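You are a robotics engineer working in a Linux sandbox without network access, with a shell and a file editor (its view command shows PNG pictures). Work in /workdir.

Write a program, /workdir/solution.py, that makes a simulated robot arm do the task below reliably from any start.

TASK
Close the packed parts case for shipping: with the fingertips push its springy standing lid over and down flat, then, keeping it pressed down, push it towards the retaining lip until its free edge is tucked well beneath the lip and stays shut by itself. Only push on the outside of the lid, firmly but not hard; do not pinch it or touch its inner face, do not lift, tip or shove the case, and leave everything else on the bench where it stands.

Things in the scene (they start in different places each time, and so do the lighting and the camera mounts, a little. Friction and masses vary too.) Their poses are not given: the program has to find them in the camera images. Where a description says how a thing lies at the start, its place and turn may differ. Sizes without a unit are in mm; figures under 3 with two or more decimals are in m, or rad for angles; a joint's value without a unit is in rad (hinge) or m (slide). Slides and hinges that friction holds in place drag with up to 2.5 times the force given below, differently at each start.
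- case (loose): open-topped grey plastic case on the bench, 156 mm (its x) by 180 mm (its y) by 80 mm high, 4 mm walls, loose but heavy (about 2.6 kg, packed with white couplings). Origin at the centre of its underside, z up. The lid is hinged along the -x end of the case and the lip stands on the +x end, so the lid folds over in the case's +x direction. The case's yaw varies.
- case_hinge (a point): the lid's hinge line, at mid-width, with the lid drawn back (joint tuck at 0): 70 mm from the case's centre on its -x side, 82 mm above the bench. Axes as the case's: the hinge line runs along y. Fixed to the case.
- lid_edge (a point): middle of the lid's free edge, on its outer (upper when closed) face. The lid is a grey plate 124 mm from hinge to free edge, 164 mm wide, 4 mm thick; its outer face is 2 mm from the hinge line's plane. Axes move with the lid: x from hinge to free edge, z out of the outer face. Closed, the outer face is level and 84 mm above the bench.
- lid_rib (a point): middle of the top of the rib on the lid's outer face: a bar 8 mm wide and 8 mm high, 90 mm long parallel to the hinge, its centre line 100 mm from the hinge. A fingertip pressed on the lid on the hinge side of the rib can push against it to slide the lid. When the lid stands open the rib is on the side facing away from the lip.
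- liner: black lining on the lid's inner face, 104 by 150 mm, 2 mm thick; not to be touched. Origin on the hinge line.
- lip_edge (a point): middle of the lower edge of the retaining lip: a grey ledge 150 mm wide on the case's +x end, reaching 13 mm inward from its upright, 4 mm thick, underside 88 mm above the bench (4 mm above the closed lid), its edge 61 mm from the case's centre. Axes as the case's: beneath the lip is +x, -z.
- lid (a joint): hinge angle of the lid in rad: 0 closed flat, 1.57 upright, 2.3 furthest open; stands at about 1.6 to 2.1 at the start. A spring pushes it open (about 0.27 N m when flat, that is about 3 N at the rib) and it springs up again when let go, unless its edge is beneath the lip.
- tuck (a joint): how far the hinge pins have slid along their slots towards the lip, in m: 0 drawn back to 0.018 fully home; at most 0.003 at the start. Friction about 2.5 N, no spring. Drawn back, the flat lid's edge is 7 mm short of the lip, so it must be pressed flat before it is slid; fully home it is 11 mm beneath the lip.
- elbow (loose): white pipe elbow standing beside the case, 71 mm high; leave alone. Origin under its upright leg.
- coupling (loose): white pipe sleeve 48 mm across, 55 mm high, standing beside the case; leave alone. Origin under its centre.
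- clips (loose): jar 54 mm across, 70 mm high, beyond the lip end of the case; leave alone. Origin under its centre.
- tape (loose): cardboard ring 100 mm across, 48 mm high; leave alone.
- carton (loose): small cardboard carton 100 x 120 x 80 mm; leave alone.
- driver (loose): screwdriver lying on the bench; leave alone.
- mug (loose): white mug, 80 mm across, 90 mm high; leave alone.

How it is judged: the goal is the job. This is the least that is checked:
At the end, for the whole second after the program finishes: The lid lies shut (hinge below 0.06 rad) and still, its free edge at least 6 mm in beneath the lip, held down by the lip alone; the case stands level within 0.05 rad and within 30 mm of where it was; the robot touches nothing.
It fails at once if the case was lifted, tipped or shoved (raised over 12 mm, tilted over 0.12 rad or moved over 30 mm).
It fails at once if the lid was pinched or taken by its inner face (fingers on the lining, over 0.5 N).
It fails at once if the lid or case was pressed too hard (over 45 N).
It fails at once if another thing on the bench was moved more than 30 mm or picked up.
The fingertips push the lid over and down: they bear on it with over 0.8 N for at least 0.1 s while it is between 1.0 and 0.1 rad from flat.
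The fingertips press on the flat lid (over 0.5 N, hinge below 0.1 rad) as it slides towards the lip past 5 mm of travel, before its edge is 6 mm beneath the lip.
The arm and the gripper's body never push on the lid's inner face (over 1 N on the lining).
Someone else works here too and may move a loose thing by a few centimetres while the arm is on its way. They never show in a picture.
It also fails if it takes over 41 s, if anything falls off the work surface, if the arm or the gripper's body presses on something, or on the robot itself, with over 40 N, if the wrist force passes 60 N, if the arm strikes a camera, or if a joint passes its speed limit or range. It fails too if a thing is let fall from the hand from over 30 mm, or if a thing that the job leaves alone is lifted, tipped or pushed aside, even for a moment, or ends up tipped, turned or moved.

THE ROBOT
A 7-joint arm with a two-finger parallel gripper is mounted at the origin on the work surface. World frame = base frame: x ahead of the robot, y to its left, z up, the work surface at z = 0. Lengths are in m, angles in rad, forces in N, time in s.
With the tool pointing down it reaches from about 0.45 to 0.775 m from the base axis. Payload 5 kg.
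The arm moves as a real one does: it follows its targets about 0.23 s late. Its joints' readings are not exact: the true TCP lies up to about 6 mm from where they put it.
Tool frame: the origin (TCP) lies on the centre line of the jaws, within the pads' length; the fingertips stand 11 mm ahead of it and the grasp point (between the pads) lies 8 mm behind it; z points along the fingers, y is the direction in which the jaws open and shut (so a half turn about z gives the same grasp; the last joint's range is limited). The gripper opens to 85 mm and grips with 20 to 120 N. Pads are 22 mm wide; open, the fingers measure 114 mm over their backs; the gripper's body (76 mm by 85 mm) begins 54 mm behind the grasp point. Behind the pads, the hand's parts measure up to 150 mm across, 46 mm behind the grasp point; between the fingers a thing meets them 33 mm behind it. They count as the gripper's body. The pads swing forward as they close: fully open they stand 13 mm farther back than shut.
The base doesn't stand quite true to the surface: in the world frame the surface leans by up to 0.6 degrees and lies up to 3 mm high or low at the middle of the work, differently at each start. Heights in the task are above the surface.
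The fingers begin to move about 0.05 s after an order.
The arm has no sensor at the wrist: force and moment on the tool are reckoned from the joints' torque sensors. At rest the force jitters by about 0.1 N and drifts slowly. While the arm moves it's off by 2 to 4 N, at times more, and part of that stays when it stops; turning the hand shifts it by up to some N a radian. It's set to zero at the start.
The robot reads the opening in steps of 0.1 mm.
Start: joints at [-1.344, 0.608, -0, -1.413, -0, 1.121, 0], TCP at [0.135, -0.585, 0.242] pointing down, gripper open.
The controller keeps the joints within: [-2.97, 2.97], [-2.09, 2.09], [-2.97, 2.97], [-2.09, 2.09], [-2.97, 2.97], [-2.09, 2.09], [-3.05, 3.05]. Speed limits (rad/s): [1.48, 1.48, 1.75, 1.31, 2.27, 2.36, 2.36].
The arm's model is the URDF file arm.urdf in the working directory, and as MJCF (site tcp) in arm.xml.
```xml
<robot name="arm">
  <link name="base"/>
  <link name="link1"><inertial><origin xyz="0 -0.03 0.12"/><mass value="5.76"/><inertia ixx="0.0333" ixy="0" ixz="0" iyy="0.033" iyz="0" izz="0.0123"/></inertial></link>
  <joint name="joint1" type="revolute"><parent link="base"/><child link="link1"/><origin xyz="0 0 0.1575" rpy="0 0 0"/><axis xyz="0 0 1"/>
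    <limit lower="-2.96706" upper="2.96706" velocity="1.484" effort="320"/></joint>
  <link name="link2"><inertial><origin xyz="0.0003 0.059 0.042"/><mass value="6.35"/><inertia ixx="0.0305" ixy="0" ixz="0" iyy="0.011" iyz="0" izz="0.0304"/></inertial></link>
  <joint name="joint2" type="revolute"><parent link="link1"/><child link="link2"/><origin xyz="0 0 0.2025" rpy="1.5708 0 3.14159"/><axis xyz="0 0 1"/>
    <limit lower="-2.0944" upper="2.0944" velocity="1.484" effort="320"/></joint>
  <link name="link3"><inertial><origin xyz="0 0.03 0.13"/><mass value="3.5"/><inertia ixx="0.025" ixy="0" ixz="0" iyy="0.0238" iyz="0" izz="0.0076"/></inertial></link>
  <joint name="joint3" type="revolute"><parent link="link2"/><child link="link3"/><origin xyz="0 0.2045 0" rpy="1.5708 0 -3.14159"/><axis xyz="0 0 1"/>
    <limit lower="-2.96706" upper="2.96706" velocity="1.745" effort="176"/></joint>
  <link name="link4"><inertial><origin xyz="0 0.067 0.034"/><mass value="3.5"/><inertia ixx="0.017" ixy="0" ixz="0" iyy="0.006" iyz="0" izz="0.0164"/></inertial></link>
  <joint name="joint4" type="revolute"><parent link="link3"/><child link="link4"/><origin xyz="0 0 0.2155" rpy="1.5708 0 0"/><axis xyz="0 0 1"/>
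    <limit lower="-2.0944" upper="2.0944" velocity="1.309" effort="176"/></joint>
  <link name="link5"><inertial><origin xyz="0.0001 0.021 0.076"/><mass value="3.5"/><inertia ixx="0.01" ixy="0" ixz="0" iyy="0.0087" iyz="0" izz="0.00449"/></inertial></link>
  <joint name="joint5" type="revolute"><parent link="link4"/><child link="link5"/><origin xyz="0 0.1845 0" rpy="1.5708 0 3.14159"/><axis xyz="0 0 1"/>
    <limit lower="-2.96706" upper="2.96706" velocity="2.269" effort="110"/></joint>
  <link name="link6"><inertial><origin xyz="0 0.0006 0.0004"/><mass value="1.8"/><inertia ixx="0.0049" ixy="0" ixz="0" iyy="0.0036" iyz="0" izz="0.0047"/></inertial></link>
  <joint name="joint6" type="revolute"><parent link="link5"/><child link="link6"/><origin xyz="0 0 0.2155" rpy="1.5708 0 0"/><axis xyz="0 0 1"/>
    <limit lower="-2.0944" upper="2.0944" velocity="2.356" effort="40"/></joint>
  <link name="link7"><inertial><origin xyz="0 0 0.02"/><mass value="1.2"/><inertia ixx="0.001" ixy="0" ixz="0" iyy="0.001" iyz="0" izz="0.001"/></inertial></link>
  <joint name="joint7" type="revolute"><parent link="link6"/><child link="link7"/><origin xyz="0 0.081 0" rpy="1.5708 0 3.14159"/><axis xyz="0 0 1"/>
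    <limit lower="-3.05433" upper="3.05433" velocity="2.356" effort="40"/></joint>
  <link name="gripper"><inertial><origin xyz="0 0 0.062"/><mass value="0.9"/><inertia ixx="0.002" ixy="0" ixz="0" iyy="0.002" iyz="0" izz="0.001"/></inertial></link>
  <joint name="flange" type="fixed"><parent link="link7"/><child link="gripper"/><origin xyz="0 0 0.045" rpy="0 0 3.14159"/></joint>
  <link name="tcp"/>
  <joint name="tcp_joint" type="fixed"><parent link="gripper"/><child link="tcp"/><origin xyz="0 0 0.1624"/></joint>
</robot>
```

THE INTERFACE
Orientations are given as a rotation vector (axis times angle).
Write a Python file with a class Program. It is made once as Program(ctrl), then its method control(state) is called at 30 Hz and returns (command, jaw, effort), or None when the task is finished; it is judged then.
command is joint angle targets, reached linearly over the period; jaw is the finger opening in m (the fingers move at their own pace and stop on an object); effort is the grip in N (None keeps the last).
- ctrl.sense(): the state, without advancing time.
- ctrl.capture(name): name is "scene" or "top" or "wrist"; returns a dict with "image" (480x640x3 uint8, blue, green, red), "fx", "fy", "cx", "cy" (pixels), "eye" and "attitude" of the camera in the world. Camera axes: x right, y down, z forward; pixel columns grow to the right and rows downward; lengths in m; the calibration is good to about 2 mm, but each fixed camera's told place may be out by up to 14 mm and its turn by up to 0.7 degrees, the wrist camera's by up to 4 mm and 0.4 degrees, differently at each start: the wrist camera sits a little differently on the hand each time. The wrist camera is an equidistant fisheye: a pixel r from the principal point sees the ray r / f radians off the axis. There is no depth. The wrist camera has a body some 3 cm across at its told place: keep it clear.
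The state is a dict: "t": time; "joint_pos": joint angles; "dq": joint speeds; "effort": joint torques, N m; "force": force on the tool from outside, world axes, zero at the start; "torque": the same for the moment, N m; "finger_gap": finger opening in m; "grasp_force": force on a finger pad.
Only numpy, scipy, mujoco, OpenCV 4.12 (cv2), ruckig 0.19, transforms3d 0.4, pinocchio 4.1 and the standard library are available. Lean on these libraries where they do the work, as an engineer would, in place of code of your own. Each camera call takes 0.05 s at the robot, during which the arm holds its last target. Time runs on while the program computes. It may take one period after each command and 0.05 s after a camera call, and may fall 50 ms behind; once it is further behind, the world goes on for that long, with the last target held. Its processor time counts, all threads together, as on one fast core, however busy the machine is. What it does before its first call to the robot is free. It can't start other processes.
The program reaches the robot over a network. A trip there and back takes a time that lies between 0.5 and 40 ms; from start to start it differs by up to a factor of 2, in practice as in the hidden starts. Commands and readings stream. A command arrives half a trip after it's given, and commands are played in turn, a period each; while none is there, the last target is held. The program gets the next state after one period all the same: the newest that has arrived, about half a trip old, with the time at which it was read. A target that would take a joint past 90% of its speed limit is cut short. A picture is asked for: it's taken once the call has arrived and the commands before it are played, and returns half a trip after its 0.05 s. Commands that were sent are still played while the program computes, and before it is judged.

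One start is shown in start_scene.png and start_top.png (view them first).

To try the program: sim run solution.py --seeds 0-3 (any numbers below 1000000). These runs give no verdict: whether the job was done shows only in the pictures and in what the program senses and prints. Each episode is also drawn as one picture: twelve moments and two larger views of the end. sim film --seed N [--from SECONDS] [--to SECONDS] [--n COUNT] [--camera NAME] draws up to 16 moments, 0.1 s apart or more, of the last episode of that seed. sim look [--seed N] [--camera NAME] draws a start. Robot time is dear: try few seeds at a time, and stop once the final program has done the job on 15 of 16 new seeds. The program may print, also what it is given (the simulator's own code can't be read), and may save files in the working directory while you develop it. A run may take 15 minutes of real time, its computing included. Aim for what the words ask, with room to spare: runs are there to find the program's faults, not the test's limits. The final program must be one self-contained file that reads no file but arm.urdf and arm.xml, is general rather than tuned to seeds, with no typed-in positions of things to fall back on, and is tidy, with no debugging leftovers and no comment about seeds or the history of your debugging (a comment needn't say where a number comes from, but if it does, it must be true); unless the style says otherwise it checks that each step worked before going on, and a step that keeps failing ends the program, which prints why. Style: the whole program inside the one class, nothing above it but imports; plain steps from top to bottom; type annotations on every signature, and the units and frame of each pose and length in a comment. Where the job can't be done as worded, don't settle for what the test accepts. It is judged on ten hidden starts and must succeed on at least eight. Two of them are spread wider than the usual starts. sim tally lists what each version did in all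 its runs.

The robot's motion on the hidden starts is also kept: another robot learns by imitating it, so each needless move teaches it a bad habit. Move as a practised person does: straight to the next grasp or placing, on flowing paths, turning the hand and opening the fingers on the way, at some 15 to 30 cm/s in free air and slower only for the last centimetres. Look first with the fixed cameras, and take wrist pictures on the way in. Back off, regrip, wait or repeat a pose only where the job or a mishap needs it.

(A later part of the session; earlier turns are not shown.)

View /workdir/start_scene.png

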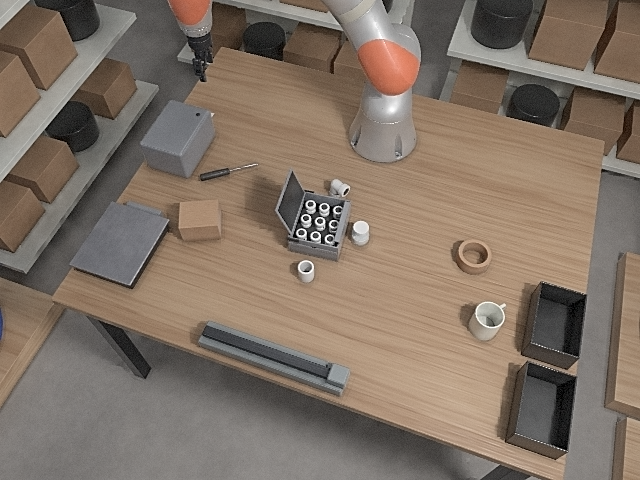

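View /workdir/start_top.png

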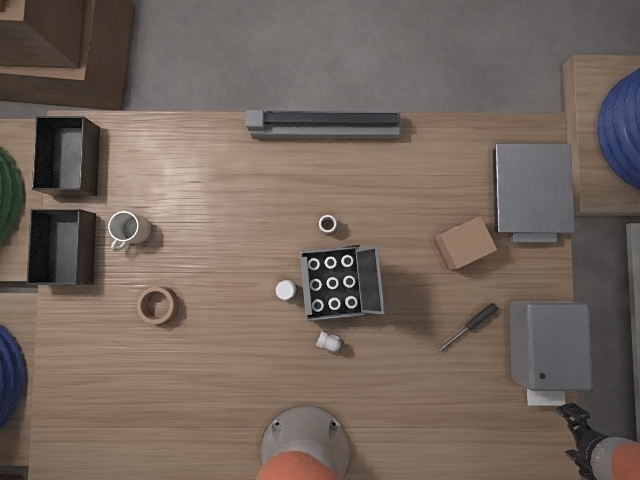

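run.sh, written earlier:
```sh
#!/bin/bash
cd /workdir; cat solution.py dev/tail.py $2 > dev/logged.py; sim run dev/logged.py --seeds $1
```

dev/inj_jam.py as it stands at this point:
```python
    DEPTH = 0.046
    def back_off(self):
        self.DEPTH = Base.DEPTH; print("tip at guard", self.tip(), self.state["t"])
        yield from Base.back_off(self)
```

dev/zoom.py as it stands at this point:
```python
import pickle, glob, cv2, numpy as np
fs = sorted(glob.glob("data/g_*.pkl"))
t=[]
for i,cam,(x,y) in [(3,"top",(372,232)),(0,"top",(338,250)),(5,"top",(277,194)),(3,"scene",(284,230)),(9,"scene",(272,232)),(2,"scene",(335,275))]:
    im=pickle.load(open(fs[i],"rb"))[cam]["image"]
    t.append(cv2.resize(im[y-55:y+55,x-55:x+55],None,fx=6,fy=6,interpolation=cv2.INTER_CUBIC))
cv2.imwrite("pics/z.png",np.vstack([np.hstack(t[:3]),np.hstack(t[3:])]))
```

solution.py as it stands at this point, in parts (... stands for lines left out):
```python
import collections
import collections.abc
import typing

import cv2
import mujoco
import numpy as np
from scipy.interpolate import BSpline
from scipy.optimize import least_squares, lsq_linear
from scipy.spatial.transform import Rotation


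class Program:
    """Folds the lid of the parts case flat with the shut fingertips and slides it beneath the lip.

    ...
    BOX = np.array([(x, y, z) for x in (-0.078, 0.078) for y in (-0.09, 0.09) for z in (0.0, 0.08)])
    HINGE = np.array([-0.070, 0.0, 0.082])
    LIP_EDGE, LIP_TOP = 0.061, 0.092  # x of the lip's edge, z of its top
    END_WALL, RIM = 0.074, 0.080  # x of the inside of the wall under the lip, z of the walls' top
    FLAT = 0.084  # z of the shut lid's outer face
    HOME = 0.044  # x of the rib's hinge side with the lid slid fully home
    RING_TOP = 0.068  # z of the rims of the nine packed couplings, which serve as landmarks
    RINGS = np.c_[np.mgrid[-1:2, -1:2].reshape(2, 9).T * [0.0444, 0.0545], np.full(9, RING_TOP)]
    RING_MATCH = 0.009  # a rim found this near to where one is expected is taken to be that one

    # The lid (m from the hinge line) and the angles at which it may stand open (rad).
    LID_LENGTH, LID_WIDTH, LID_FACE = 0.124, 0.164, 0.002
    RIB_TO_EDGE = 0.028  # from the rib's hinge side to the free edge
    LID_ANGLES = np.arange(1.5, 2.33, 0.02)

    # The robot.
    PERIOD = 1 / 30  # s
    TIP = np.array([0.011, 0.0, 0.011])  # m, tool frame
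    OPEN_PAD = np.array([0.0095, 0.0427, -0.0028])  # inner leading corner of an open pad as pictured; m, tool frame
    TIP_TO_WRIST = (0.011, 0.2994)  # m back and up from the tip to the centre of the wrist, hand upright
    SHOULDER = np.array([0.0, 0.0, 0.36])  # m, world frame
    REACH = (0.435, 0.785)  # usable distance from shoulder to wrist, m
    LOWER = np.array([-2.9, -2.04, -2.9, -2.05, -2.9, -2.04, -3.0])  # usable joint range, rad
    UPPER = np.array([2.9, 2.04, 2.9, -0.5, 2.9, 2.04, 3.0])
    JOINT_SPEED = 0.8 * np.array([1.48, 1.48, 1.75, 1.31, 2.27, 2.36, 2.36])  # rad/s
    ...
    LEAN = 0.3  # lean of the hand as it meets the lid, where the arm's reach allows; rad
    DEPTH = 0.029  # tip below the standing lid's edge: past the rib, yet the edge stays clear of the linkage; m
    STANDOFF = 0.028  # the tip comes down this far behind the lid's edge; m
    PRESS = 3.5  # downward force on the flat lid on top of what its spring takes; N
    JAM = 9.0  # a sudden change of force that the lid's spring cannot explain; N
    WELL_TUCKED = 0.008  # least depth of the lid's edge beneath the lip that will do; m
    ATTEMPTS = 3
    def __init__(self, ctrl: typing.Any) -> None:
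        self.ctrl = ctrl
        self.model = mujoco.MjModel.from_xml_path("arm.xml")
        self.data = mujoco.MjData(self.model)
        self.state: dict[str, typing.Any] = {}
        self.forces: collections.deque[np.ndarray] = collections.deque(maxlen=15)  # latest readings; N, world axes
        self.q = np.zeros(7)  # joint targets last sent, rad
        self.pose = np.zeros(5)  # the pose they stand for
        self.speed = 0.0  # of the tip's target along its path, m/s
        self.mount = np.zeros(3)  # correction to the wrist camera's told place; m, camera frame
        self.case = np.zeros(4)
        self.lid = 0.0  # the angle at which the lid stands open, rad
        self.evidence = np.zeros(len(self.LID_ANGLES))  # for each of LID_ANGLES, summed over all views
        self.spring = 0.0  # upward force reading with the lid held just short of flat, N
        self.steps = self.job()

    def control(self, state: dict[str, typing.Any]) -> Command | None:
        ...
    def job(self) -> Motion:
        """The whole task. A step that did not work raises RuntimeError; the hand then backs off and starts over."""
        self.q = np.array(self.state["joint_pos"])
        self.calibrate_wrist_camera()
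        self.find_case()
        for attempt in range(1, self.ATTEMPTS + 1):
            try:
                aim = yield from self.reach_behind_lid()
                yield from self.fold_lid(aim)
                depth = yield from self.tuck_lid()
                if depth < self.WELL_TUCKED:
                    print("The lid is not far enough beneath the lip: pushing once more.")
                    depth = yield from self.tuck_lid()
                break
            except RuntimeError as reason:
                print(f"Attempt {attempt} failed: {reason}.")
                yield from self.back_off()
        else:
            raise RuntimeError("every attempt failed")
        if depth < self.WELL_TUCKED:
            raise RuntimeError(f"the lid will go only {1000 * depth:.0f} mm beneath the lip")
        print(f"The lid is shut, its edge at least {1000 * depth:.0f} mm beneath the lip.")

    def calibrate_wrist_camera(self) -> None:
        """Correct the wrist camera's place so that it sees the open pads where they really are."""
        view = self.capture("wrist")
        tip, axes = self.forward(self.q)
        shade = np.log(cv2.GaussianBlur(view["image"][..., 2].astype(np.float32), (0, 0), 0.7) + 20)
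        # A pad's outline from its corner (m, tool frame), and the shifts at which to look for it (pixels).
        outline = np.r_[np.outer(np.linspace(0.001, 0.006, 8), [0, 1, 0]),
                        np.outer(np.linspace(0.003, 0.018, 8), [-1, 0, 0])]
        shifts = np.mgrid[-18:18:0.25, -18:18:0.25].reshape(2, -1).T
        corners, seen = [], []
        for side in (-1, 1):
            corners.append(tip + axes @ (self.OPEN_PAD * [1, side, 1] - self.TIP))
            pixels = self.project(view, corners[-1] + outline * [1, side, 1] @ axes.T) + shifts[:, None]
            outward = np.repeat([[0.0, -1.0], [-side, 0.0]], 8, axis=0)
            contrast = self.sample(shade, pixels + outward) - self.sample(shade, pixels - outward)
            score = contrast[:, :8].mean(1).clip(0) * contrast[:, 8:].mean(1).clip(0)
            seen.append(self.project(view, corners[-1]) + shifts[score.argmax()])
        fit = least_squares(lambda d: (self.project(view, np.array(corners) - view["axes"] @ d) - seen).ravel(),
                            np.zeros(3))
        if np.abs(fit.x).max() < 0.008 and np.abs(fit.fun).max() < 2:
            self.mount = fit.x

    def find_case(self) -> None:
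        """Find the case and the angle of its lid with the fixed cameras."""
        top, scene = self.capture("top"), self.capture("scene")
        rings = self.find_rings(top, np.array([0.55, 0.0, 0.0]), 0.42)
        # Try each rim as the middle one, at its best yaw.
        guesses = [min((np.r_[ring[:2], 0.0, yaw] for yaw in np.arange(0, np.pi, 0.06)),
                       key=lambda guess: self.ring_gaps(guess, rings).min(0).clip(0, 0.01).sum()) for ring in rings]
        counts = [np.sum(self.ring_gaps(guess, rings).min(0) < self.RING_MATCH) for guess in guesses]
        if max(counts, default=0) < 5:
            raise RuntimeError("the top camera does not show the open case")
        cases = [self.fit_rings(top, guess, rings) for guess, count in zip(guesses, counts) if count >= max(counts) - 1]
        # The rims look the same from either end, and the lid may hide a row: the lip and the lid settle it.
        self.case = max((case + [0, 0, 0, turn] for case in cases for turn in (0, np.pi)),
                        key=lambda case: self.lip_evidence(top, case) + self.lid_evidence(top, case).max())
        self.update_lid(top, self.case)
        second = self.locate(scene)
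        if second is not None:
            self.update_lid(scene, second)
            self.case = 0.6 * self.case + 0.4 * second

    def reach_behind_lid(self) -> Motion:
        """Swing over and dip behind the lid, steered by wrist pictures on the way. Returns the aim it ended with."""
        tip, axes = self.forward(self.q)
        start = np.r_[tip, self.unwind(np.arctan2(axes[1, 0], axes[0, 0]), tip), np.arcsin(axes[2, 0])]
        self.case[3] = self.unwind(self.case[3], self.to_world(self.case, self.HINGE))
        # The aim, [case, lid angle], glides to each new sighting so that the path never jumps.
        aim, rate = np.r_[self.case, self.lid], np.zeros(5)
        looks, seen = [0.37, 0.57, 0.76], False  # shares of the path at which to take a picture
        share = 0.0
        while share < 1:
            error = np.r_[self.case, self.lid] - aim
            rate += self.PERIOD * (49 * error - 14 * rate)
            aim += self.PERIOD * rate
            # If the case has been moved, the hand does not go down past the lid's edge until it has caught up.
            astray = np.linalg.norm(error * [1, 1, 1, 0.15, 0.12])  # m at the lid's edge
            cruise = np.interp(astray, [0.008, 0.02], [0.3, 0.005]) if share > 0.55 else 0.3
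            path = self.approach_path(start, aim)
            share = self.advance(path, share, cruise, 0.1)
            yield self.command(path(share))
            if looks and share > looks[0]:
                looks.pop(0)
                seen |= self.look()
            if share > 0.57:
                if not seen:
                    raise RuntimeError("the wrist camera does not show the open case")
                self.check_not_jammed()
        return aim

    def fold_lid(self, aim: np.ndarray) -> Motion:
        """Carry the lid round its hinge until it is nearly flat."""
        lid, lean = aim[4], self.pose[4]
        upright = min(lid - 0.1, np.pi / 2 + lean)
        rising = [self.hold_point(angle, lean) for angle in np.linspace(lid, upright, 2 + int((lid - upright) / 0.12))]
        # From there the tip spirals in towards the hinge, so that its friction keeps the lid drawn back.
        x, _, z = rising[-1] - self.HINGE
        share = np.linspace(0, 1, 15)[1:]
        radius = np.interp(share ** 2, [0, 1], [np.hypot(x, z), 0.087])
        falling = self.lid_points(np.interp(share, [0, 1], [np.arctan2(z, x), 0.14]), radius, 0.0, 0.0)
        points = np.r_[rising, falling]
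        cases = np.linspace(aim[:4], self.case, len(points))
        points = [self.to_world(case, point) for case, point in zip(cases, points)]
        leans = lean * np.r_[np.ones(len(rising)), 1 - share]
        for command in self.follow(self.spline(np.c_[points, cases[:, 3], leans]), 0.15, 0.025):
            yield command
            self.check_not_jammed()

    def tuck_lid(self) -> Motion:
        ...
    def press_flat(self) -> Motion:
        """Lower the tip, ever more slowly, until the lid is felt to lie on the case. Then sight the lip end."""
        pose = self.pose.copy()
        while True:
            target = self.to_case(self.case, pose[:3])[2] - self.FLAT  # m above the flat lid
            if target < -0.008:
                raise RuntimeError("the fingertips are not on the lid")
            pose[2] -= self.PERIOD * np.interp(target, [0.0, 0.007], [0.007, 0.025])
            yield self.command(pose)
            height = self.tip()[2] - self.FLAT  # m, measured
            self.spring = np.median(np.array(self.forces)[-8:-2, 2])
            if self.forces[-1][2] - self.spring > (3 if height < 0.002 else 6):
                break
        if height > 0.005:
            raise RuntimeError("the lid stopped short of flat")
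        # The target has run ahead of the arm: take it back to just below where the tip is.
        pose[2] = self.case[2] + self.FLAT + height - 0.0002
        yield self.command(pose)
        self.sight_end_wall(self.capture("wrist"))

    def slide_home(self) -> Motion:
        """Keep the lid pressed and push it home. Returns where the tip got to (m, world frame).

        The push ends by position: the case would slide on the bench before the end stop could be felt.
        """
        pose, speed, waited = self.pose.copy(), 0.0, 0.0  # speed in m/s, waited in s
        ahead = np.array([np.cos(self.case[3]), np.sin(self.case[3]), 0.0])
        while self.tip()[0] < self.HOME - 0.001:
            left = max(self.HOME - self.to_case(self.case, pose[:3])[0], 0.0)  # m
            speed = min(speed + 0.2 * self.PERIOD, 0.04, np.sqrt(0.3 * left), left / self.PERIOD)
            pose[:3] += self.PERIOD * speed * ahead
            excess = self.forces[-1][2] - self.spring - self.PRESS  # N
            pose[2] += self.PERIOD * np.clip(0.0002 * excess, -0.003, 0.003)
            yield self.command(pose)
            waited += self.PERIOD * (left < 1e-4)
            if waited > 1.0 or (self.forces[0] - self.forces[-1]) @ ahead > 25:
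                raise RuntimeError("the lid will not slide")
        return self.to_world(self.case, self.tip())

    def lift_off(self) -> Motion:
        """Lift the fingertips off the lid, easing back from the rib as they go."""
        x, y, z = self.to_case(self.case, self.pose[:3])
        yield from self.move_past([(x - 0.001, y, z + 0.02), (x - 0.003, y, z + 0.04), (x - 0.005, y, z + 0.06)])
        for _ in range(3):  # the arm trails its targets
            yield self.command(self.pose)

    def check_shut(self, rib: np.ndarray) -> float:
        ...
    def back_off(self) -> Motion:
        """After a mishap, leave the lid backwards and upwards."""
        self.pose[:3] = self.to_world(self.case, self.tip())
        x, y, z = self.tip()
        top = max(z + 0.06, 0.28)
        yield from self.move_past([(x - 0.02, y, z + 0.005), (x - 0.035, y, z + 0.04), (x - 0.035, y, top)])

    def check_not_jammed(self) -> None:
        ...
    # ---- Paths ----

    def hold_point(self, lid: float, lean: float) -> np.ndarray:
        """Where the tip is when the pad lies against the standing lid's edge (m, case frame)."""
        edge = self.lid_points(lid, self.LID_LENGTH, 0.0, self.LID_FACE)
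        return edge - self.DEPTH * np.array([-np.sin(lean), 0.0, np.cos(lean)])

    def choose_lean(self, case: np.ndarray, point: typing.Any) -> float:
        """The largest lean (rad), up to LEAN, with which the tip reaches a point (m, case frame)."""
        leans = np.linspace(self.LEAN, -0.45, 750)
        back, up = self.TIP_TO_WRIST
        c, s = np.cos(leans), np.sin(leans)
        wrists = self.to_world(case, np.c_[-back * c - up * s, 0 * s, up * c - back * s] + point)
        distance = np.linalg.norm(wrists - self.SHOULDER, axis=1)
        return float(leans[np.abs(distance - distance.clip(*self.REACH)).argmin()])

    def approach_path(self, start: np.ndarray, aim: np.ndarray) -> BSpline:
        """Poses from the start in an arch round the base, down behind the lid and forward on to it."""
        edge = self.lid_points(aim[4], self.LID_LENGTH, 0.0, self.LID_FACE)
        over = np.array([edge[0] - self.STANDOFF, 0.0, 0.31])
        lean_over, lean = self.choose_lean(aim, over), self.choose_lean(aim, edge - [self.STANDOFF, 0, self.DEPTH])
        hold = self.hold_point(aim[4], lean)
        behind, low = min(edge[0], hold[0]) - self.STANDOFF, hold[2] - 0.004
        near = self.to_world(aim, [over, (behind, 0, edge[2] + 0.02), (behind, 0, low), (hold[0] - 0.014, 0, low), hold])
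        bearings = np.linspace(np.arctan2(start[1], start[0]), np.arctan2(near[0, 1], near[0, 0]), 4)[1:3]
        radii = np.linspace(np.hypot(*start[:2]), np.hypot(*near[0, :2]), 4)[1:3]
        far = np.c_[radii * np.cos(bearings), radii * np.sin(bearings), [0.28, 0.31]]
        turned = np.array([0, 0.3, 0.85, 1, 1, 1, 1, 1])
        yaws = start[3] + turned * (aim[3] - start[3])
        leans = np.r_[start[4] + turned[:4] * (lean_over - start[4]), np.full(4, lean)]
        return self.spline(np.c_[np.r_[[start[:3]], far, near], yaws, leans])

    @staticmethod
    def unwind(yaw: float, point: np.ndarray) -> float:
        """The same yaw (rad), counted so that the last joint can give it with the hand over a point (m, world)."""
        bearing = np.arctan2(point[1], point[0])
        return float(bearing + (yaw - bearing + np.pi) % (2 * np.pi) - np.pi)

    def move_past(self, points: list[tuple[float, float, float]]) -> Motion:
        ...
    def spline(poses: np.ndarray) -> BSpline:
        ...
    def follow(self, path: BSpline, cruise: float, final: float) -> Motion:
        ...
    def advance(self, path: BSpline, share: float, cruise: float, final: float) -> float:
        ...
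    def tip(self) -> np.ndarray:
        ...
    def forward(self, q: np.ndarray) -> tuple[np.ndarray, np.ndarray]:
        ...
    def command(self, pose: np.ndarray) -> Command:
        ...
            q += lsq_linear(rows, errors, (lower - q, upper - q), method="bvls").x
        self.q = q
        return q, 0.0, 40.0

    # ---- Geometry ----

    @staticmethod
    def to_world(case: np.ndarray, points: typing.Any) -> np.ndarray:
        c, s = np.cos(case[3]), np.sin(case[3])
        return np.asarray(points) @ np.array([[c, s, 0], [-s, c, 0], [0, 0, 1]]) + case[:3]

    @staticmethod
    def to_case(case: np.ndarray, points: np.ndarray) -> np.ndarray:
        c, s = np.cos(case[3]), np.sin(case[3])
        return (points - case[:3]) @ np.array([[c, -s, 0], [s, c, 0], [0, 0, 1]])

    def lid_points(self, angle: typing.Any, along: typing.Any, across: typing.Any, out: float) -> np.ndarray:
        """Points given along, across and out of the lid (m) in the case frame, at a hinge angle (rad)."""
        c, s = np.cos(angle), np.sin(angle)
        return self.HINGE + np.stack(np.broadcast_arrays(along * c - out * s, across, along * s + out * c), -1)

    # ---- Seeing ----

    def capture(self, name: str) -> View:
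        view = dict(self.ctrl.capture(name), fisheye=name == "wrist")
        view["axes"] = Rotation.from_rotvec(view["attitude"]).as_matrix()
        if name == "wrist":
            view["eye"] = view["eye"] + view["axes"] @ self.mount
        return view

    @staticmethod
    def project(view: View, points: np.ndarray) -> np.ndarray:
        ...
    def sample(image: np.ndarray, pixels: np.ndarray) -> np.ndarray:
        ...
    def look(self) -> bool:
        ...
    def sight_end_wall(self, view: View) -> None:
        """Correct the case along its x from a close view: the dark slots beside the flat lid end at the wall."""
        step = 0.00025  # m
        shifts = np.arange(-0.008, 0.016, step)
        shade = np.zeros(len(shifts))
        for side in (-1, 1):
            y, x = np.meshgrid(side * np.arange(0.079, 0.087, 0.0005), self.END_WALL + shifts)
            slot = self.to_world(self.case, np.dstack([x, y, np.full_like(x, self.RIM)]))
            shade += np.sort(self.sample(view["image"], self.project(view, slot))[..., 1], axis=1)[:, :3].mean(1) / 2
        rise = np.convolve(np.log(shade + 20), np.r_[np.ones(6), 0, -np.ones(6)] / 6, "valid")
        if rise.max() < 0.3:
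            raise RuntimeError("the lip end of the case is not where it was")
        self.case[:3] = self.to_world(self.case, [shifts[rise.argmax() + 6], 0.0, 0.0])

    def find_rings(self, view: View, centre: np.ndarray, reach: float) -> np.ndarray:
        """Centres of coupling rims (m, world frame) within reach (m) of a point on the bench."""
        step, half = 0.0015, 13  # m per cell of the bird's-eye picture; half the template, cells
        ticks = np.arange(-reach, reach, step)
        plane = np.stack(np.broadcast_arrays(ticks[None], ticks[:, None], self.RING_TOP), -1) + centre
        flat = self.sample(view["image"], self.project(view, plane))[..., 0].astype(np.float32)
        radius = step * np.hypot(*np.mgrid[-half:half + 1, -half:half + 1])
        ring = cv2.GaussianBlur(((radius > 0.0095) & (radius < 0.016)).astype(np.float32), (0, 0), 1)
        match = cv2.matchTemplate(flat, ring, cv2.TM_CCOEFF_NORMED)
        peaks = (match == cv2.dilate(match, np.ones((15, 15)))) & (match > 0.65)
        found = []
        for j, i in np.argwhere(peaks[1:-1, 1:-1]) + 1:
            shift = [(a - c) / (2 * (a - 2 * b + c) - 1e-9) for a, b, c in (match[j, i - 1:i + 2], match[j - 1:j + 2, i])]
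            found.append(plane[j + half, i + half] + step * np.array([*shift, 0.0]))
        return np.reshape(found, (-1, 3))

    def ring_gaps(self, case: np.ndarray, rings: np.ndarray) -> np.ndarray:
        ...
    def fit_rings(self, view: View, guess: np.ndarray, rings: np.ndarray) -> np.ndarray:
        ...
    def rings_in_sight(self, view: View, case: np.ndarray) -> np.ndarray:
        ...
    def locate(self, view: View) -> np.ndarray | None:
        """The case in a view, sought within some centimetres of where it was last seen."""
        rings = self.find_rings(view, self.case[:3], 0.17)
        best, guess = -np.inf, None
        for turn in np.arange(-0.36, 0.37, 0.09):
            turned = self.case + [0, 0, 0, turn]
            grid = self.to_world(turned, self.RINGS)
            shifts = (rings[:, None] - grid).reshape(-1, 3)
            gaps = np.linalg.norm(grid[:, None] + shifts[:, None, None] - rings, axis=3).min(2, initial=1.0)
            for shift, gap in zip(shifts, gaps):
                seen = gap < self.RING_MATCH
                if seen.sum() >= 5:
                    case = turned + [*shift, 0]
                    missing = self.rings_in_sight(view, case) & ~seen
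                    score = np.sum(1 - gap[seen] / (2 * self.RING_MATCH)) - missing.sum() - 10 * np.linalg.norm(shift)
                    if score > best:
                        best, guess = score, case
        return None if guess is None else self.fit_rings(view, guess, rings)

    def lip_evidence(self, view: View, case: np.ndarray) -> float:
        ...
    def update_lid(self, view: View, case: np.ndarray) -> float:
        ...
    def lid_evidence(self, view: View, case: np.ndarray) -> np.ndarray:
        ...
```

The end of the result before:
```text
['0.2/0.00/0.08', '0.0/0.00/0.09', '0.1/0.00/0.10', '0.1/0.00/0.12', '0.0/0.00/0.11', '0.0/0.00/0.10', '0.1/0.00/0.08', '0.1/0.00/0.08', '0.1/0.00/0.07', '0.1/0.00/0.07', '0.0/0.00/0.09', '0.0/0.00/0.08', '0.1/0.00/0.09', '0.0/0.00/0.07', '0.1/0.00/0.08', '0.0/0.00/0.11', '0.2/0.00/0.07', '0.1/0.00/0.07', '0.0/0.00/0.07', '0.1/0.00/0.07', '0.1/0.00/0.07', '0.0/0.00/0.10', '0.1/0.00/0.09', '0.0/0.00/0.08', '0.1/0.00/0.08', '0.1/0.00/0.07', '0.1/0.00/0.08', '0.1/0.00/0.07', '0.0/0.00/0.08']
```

```bash
cd /workdir; cat > dev/edit4.py <<'E'
s=open("solution.py").read()
def rep(a,b):
    global s
    assert s.count(a)==1,a; s=s.replace(a,b)
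rep("import numpy as np\n","import numpy as np\nimport numpy.typing as npt\n")
rep("points: typing.Any","points: npt.ArrayLike"); rep("point: typing.Any","point: np.ndarray")
rep("def lid_points(self, angle: typing.Any, along: typing.Any, across: typing.Any, out: float)","def lid_points(self, angle: npt.ArrayLike, along: npt.ArrayLike, across: npt.ArrayLike, out: float)")
rep("        self.calibrate_wrist_camera()\n        self.find_case()\n","        self.find_case()\n        self.calibrate_wrist_camera()\n")
i,j,k=(s.index("    def "+n) for n in("calibrate_wrist_camera","find_case","reach_behind_lid"))
s=s[:i]+s[j:k]+s[i:j]+s[k:]
rep("            self.mount = fit.x\n","            self.mount = fit.x\n        else:\n            print(\"The pads are not clear in the wrist picture: keeping the camera's told place.\")\n")
rep("np.abs(fit.fun).max() < 2:","np.abs(fit.fun).max() < 2:  # m; pixels")
rep("while self.tip()[0] < self.HOME - 0.001:","while self.tip()[0] < self.HOME - 0.001 and waited < 0.6:")
rep("if waited > 1.0 or (self.forces[0] - self.forces[-1]) @ ahead > 25:","if (self.forces[0] - self.forces[-1]) @ ahead > 25:  # N")
rep("self.find_rings(top, np.array([0.55, 0.0, 0.0]), 0.42)\n","self.find_rings(top, self.WORK_AREA, 0.42)\n")
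rep("    LOWER = ","    WORK_AREA = np.array([0.55, 0.0, 0.0])  # middle of the stretch of bench that is searched; m, world frame\n    LOWER = ")
rep("            rate += self.PERIOD * (49 * error - 14 * rate)\n","            rate += self.PERIOD * (49 * error - 14 * rate)  # critically damped, 7 rad/s\n")
rep("if share > 0.55 else 0.3\n","if share > 0.55 else 0.3  # m/s\n")
rep("        # From there the tip spirals","        # From there the tip spirals")
rep("        x, _, z = rising[-1] - self.HINGE\n","        x, _, z = rising[-1] - self.HINGE  # m, case axes\n")
rep("[np.hypot(x, z), 0.087])\n","[np.hypot(x, z), 0.087])  # m from the hinge\n")
rep("        points = np.r_[rising, falling]\n        cases = np.linspace(aim[:4], self.case, len(points))\n        points = [self.to_world(case, point) for case, point in zip(cases, points)]\n",
    "        # What is left between the aim and the last sighting is taken up along the way.\n        cases = np.linspace(aim[:4], self.case, len(rising) + len(falling))\n        points = [self.to_world(case, point) for case, point in zip(cases, np.r_[rising, falling])]  # m, world frame\n")
rep("[0.0, 0.007], [0.007, 0.025])\n","[0.0, 0.007], [0.007, 0.025])  # m to m/s\n")
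rep("(3 if height < 0.002 else 6):","(3 if height < 0.002 else 6):  # N")
rep("        x, y, z = self.to_case(self.case, self.pose[:3])\n","        x, y, z = self.to_case(self.case, self.pose[:3])  # m, case frame\n")
rep("        x, y, z = self.tip()\n","        x, y, z = self.tip()  # m, case frame\n")
rep("        edge = self.lid_points(aim[4], self.LID_LENGTH, 0.0, self.LID_FACE)\n        over","        # Near the lid (m, case frame): high enough to look into the case, then a scoop under the lid's edge.\n        edge = self.lid_points(aim[4], self.LID_LENGTH, 0.0, self.LID_FACE)\n        over")
rep("        near = self.to_world(aim, [over, (behind, 0, edge[2] + 0.02), (behind, 0, low), (hold[0] - 0.014, 0, low), hold])\n",
    "        scoop = [over, (behind, 0, edge[2] + 0.02), (behind, 0, low), (hold[0] - 0.014, 0, low), hold]\n        # On the way there (m, world frame), while the hand turns its camera side to the lip.\n        near = self.to_world(aim, scoop)\n")
rep("            shift = [(a - c) / (2 * (a - 2 * b + c) - 1e-9) for a, b, c in (match[j, i - 1:i + 2], match[j - 1:j + 2, i])]\n",
    "            cuts = match[j, i - 1:i + 2], match[j - 1:j + 2, i]\n            shift = [(a - c) / (2 * (a - 2 * b + c) - 1e-9) for a, b, c in cuts]  # top of a parabola, cells\n")
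rep("        radius = step * np.hypot(*np.mgrid[-half:half + 1, -half:half + 1])\n","        radius = step * np.hypot(*np.mgrid[-half:half + 1, -half:half + 1])  # m\n")
rep("        shifts = np.arange(-0.008, 0.016, step)\n","        shifts = np.arange(-0.008, 0.016, step)  # m, case x\n")
rep("self.END_WALL + shifts)\n","self.END_WALL + shifts)  # m, case frame\n")
rep("for turn in np.arange(-0.36, 0.37, 0.09):","for turn in np.arange(-0.36, 0.37, 0.09):  # rad")
rep("            shifts = (rings[:, None] - grid).reshape(-1, 3)\n","            shifts = (rings[:, None] - grid).reshape(-1, 3)  # each rim of the case on to each rim found; m, world axes\n")
rep("def to_world(case: np.ndarray, points: npt.ArrayLike) -> np.ndarray:\n","def to_world(case: np.ndarray, points: npt.ArrayLike) -> np.ndarray:\n        \"\"\"Points (m) from the case frame to the world frame.\"\"\"\n")
rep("def to_case(case: np.ndarray, points: np.ndarray) -> np.ndarray:\n","def to_case(case: np.ndarray, points: np.ndarray) -> np.ndarray:\n        \"\"\"Points (m) from the world frame to the case frame.\"\"\"\n")
rep("def capture(self, name: str) -> View:\n","def capture(self, name: str) -> View:\n        \"\"\"A view from the named camera.\"\"\"\n")
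rep("    # The lid (m from the hinge line) and","    # The lid (m, along its own axes) and")
rep("        self.case = np.zeros(4)\n","        self.case = np.zeros(4)  # as last seen\n")
open("solution.py","w").write(s)
E
python3 dev/edit4.py; awk 'length>120{print FILENAME": "FNR}' solution.py; sed -i 's/DEPTH = 0.046/DEPTH = 0.008/' dev/inj_jam.py; dev/run.sh 4 dev/inj_jam.py
```

```text
seed 4: ran (12.77 s)
  peaks (forces smoothed over 0.04 s; joint_speed as a share of its limit): {'wrist_N': 33.35, 'joint_speed': 0.39}
  printed:
    Attempt 1 failed: the hand has jammed against something.
    tip at guard [-0.02255694 -0.00049837  0.18259241] 4.3833
    The lid is shut, its edge at least 10 mm beneath the lip.
    log /workdir/logs/216946715.pkl
seed 4 drawn, picture: /workdir/pics/film_31_4.png
1 run
```

```bash
cd /workdir; cat > dev/fin.py <<'E'
import re,cv2,numpy as np
fs=re.findall(r"picture: (\S+)",open("dev/out.txt").read()); t=[]
for f in fs:
    im=cv2.imread(f); w=cv2.resize(im[675+90:675+340,110:470],None,fx=1.3,fy=1.3,interpolation=cv2.INTER_CUBIC)
    a=cv2.resize(im[60:200,60:260],(234,164)); b=cv2.resize(im[450+60:450+200,960:1160],(234,164))
    c=np.vstack([w,np.hstack([a,b])]); cv2.putText(c,f.split("_")[-1][:-4],(5,25),0,.8,(0,255,255),2); t.append(c)
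cv2.imwrite("pics/z.png",np.vstack([np.hstack(t[i:i+4]) for i in range(0,len(t),4)]))
E
sim run solution.py --seeds 5000-5007 | tee dev/out.txt | grep -v drawn; python3 dev/fin.py
```

View /workdir/pics/z.png

```text
seed 5000: ran (10.01 s)
  peaks (forces smoothed over 0.04 s; joint_speed as a share of its limit): {'wrist_N': 12.74, 'joint_speed': 0.46}
  printed:
    The lid is shut, its edge at least 10 mm beneath the lip.
seed 5001: ran (11.02 s, 0.06 s of it while the program computed)
  peaks (forces smoothed over 0.04 s; joint_speed as a share of its limit): {'wrist_N': 11.8, 'joint_speed': 0.43}
  printed:
    The lid is shut, its edge at least 10 mm beneath the lip.
seed 5002: ran (10.25 s, 0.05 s of it while the program computed)
  peaks (forces smoothed over 0.04 s; joint_speed as a share of its limit): {'wrist_N': 12.6, 'joint_speed': 0.76}
  printed:
    The lid is shut, its edge at least 10 mm beneath the lip.
seed 5003: ran (10.12 s)
  peaks (forces smoothed over 0.04 s; joint_speed as a share of its limit): {'wrist_N': 12.4, 'joint_speed': 0.5}
  printed:
    The lid is shut, its edge at least 10 mm beneath the lip.
seed 5004: ran (10.43 s)
  peaks (forces smoothed over 0.04 s; joint_speed as a share of its limit): {'wrist_N': 11.68, 'joint_speed': 0.48}
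  printed:
    The lid is shut, its edge at least 10 mm beneath the lip.
seed 5005: ran (10.17 s)
  peaks (forces smoothed over 0.04 s; joint_speed as a share of its limit): {'wrist_N': 12.16, 'joint_speed': 0.51}
  printed:
    The lid is shut, its edge at least 9 mm beneath the lip.
seed 5006: ran (10.52 s, 0.05 s of it while the program computed)
  peaks (forces smoothed over 0.04 s; joint_speed as a share of its limit): {'wrist_N': 13.24, 'joint_speed': 0.73}
  printed:
    The lid is shut, its edge at least 10 mm beneath the lip.
seed 5007: ran (10.52 s, 0.05 s of it while the program computed)
  peaks (forces smoothed over 0.04 s; joint_speed as a share of its limit): {'wrist_N': 11.95, 'joint_speed': 0.41}
  printed:
    The lid is shut, its edge at least 10 mm beneath the lip.
8 run
```

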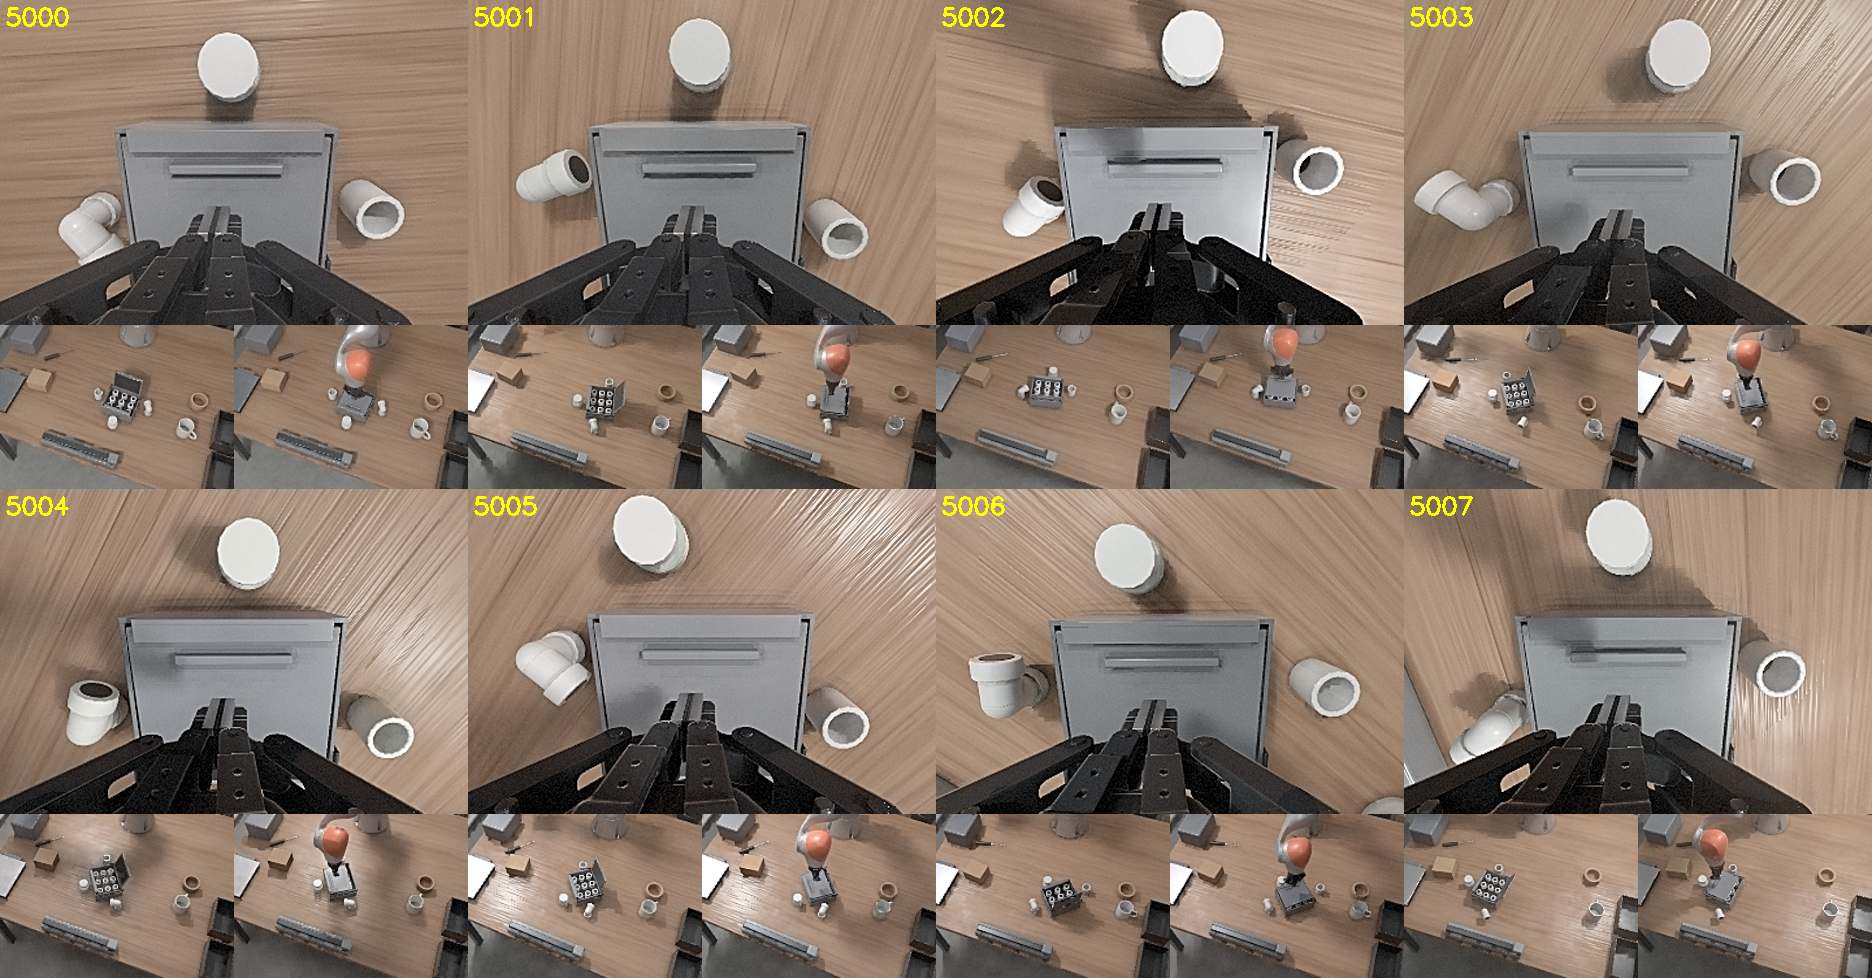

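```bash
cd /workdir; sim run solution.py --seeds 5008-5015 | tee dev/out.txt | grep -v drawn; python3 dev/fin.py
```

View /workdir/pics/z.png

```text
seed 5008: ran (9.85 s, 0.07 s of it while the program computed)
  peaks (forces smoothed over 0.04 s; joint_speed as a share of its limit): {'wrist_N': 12.83, 'joint_speed': 0.71}
  printed:
    The lid is shut, its edge at least 10 mm beneath the lip.
seed 5009: ran (10.73 s)
  peaks (forces smoothed over 0.04 s; joint_speed as a share of its limit): {'wrist_N': 10.24, 'joint_speed': 0.44}
  printed:
    The lid is shut, its edge at least 10 mm beneath the lip.
seed 5010: ran (8.61 s)
  peaks (forces smoothed over 0.04 s; joint_speed as a share of its limit): {'wrist_N': 14.42, 'joint_speed': 0.73}
  printed:
    The lid is shut, its edge at least 11 mm beneath the lip.
seed 5011: ran (9.77 s)
  peaks (forces smoothed over 0.04 s; joint_speed as a share of its limit): {'wrist_N': 14.2, 'joint_speed': 0.75}
  printed:
    The lid is shut, its edge at least 10 mm beneath the lip.
seed 5012: ran (9.97 s)
  peaks (forces smoothed over 0.04 s; joint_speed as a share of its limit): {'wrist_N': 14.31, 'joint_speed': 0.61}
  printed:
    The lid is shut, its edge at least 11 mm beneath the lip.
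seed 5013: ran (9.5 s)
  peaks (forces smoothed over 0.04 s; joint_speed as a share of its limit): {'wrist_N': 16.12, 'joint_speed': 0.63}
  printed:
    The lid is shut, its edge at least 11 mm beneath the lip.
seed 5014: ran (10.34 s)
  peaks (forces smoothed over 0.04 s; joint_speed as a share of its limit): {'wrist_N': 12.14, 'joint_speed': 0.43}
  printed:
    The lid is shut, its edge at least 10 mm beneath the lip.
seed 5015: ran (10.58 s, 0.05 s of it while the program computed)
  peaks (forces smoothed over 0.04 s; joint_speed as a share of its limit): {'wrist_N': 12.83, 'joint_speed': 0.43}
  printed:
    The lid is shut, its edge at least 10 mm beneath the lip.
8 run
```

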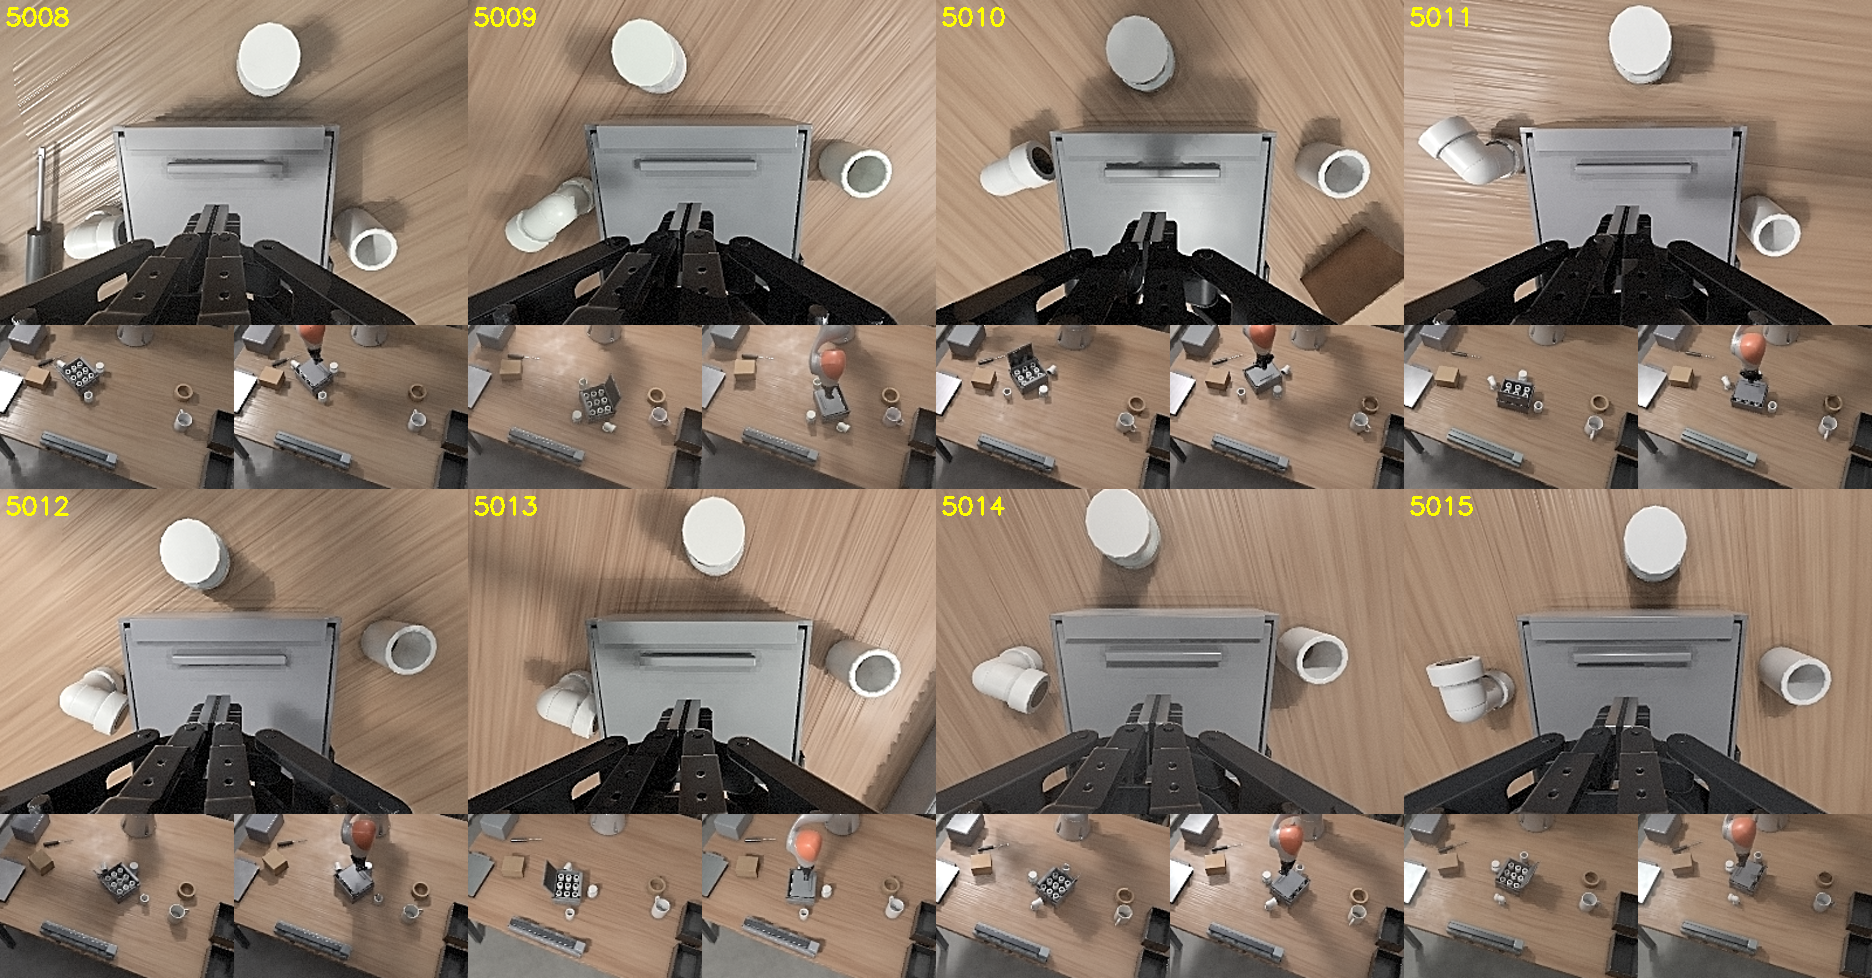

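```bash
cd /workdir; sim tally; grep -n "print(\|open(\|seed" solution.py; python3 - <<'E'
import ast
t=ast.parse(open("/workdir/solution.py").read())
print([type(n).__name__ for n in t.body])
print([f.name for f in ast.walk(t) if isinstance(f,ast.FunctionDef) and (f.returns is None or any(a.annotation is None and a.arg!="self" for a in f.args.args))])
E
wc -l solution.py
```

```text
version 1, dev/grab.py: 12 runs, on seeds 0-11; peak wrist force 0 N, highest fall 0 mm, largest shift of a thing to be left alone 0 mm
version 2, dev/logged.py: 2 runs, on seeds 0-1; peak wrist force 45 N, highest fall 0 mm, largest shift of a thing to be left alone 72 mm
version 3, dev/logged.py: 4 runs, on seeds 1-4; peak wrist force 16 N, highest fall 0 mm, largest shift of a thing to be left alone 3 mm
version 4, dev/logged.py: 6 runs, on seeds 1,108,117,124,130,137; peak wrist force 13 N, highest fall 0 mm, largest shift of a thing to be left alone 0 mm
version 5, dev/logged.py: 1 runs, on seeds 5; peak wrist force 14 N, highest fall 0 mm, largest shift of a thing to be left alone 0 mm
version 6, dev/logged.py: 1 runs, on seeds 6; peak wrist force 13 N, highest fall 0 mm, largest shift of a thing to be left alone 0 mm
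version 7, dev/logged.py: 1 runs, on seeds 7; peak wrist force 19 N, highest fall 0 mm, largest shift of a thing to be left alone 0 mm
version 8, dev/logged.py: 1 runs, on seeds 6; peak wrist force 57 N, highest fall 0 mm, largest shift of a thing to be left alone 1 mm
version 9, dev/logged.py: 1 runs, on seeds 7; peak wrist force 17 N, highest fall 0 mm, largest shift of a thing to be left alone 6 mm
version 10, dev/logged.py: 1 runs, on seeds 1; peak wrist force 13 N, highest fall 0 mm, largest shift of a thing to be left alone 0 mm
version 11, dev/logged.py: 1 runs, on seeds 4; peak wrist force 33 N, highest fall 0 mm, largest shift of a thing to be left alone 0 mm
version 12, solution.py as it stands: 16 runs, on seeds 5000-5015; peak wrist force 16 N, highest fall 0 mm, largest shift of a thing to be left alone 0 mm
88:            print(f"Stopped: {reason}.")
104:                    print("The lid is not far enough beneath the lip: pushing once more.")
108:                print(f"Attempt {attempt} failed: {reason}.")
114:        print(f"The lid is shut, its edge at least {1000 * depth:.0f} mm beneath the lip.")
158:            print("The pads are not clear in the wrist picture: keeping the camera's told place.")
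['Import', 'Import', 'Import', 'Import', 'Import', 'Import', 'Import', 'ImportFrom', 'ImportFrom', 'ImportFrom', 'ClassDef']
[]
554 solution.py
```

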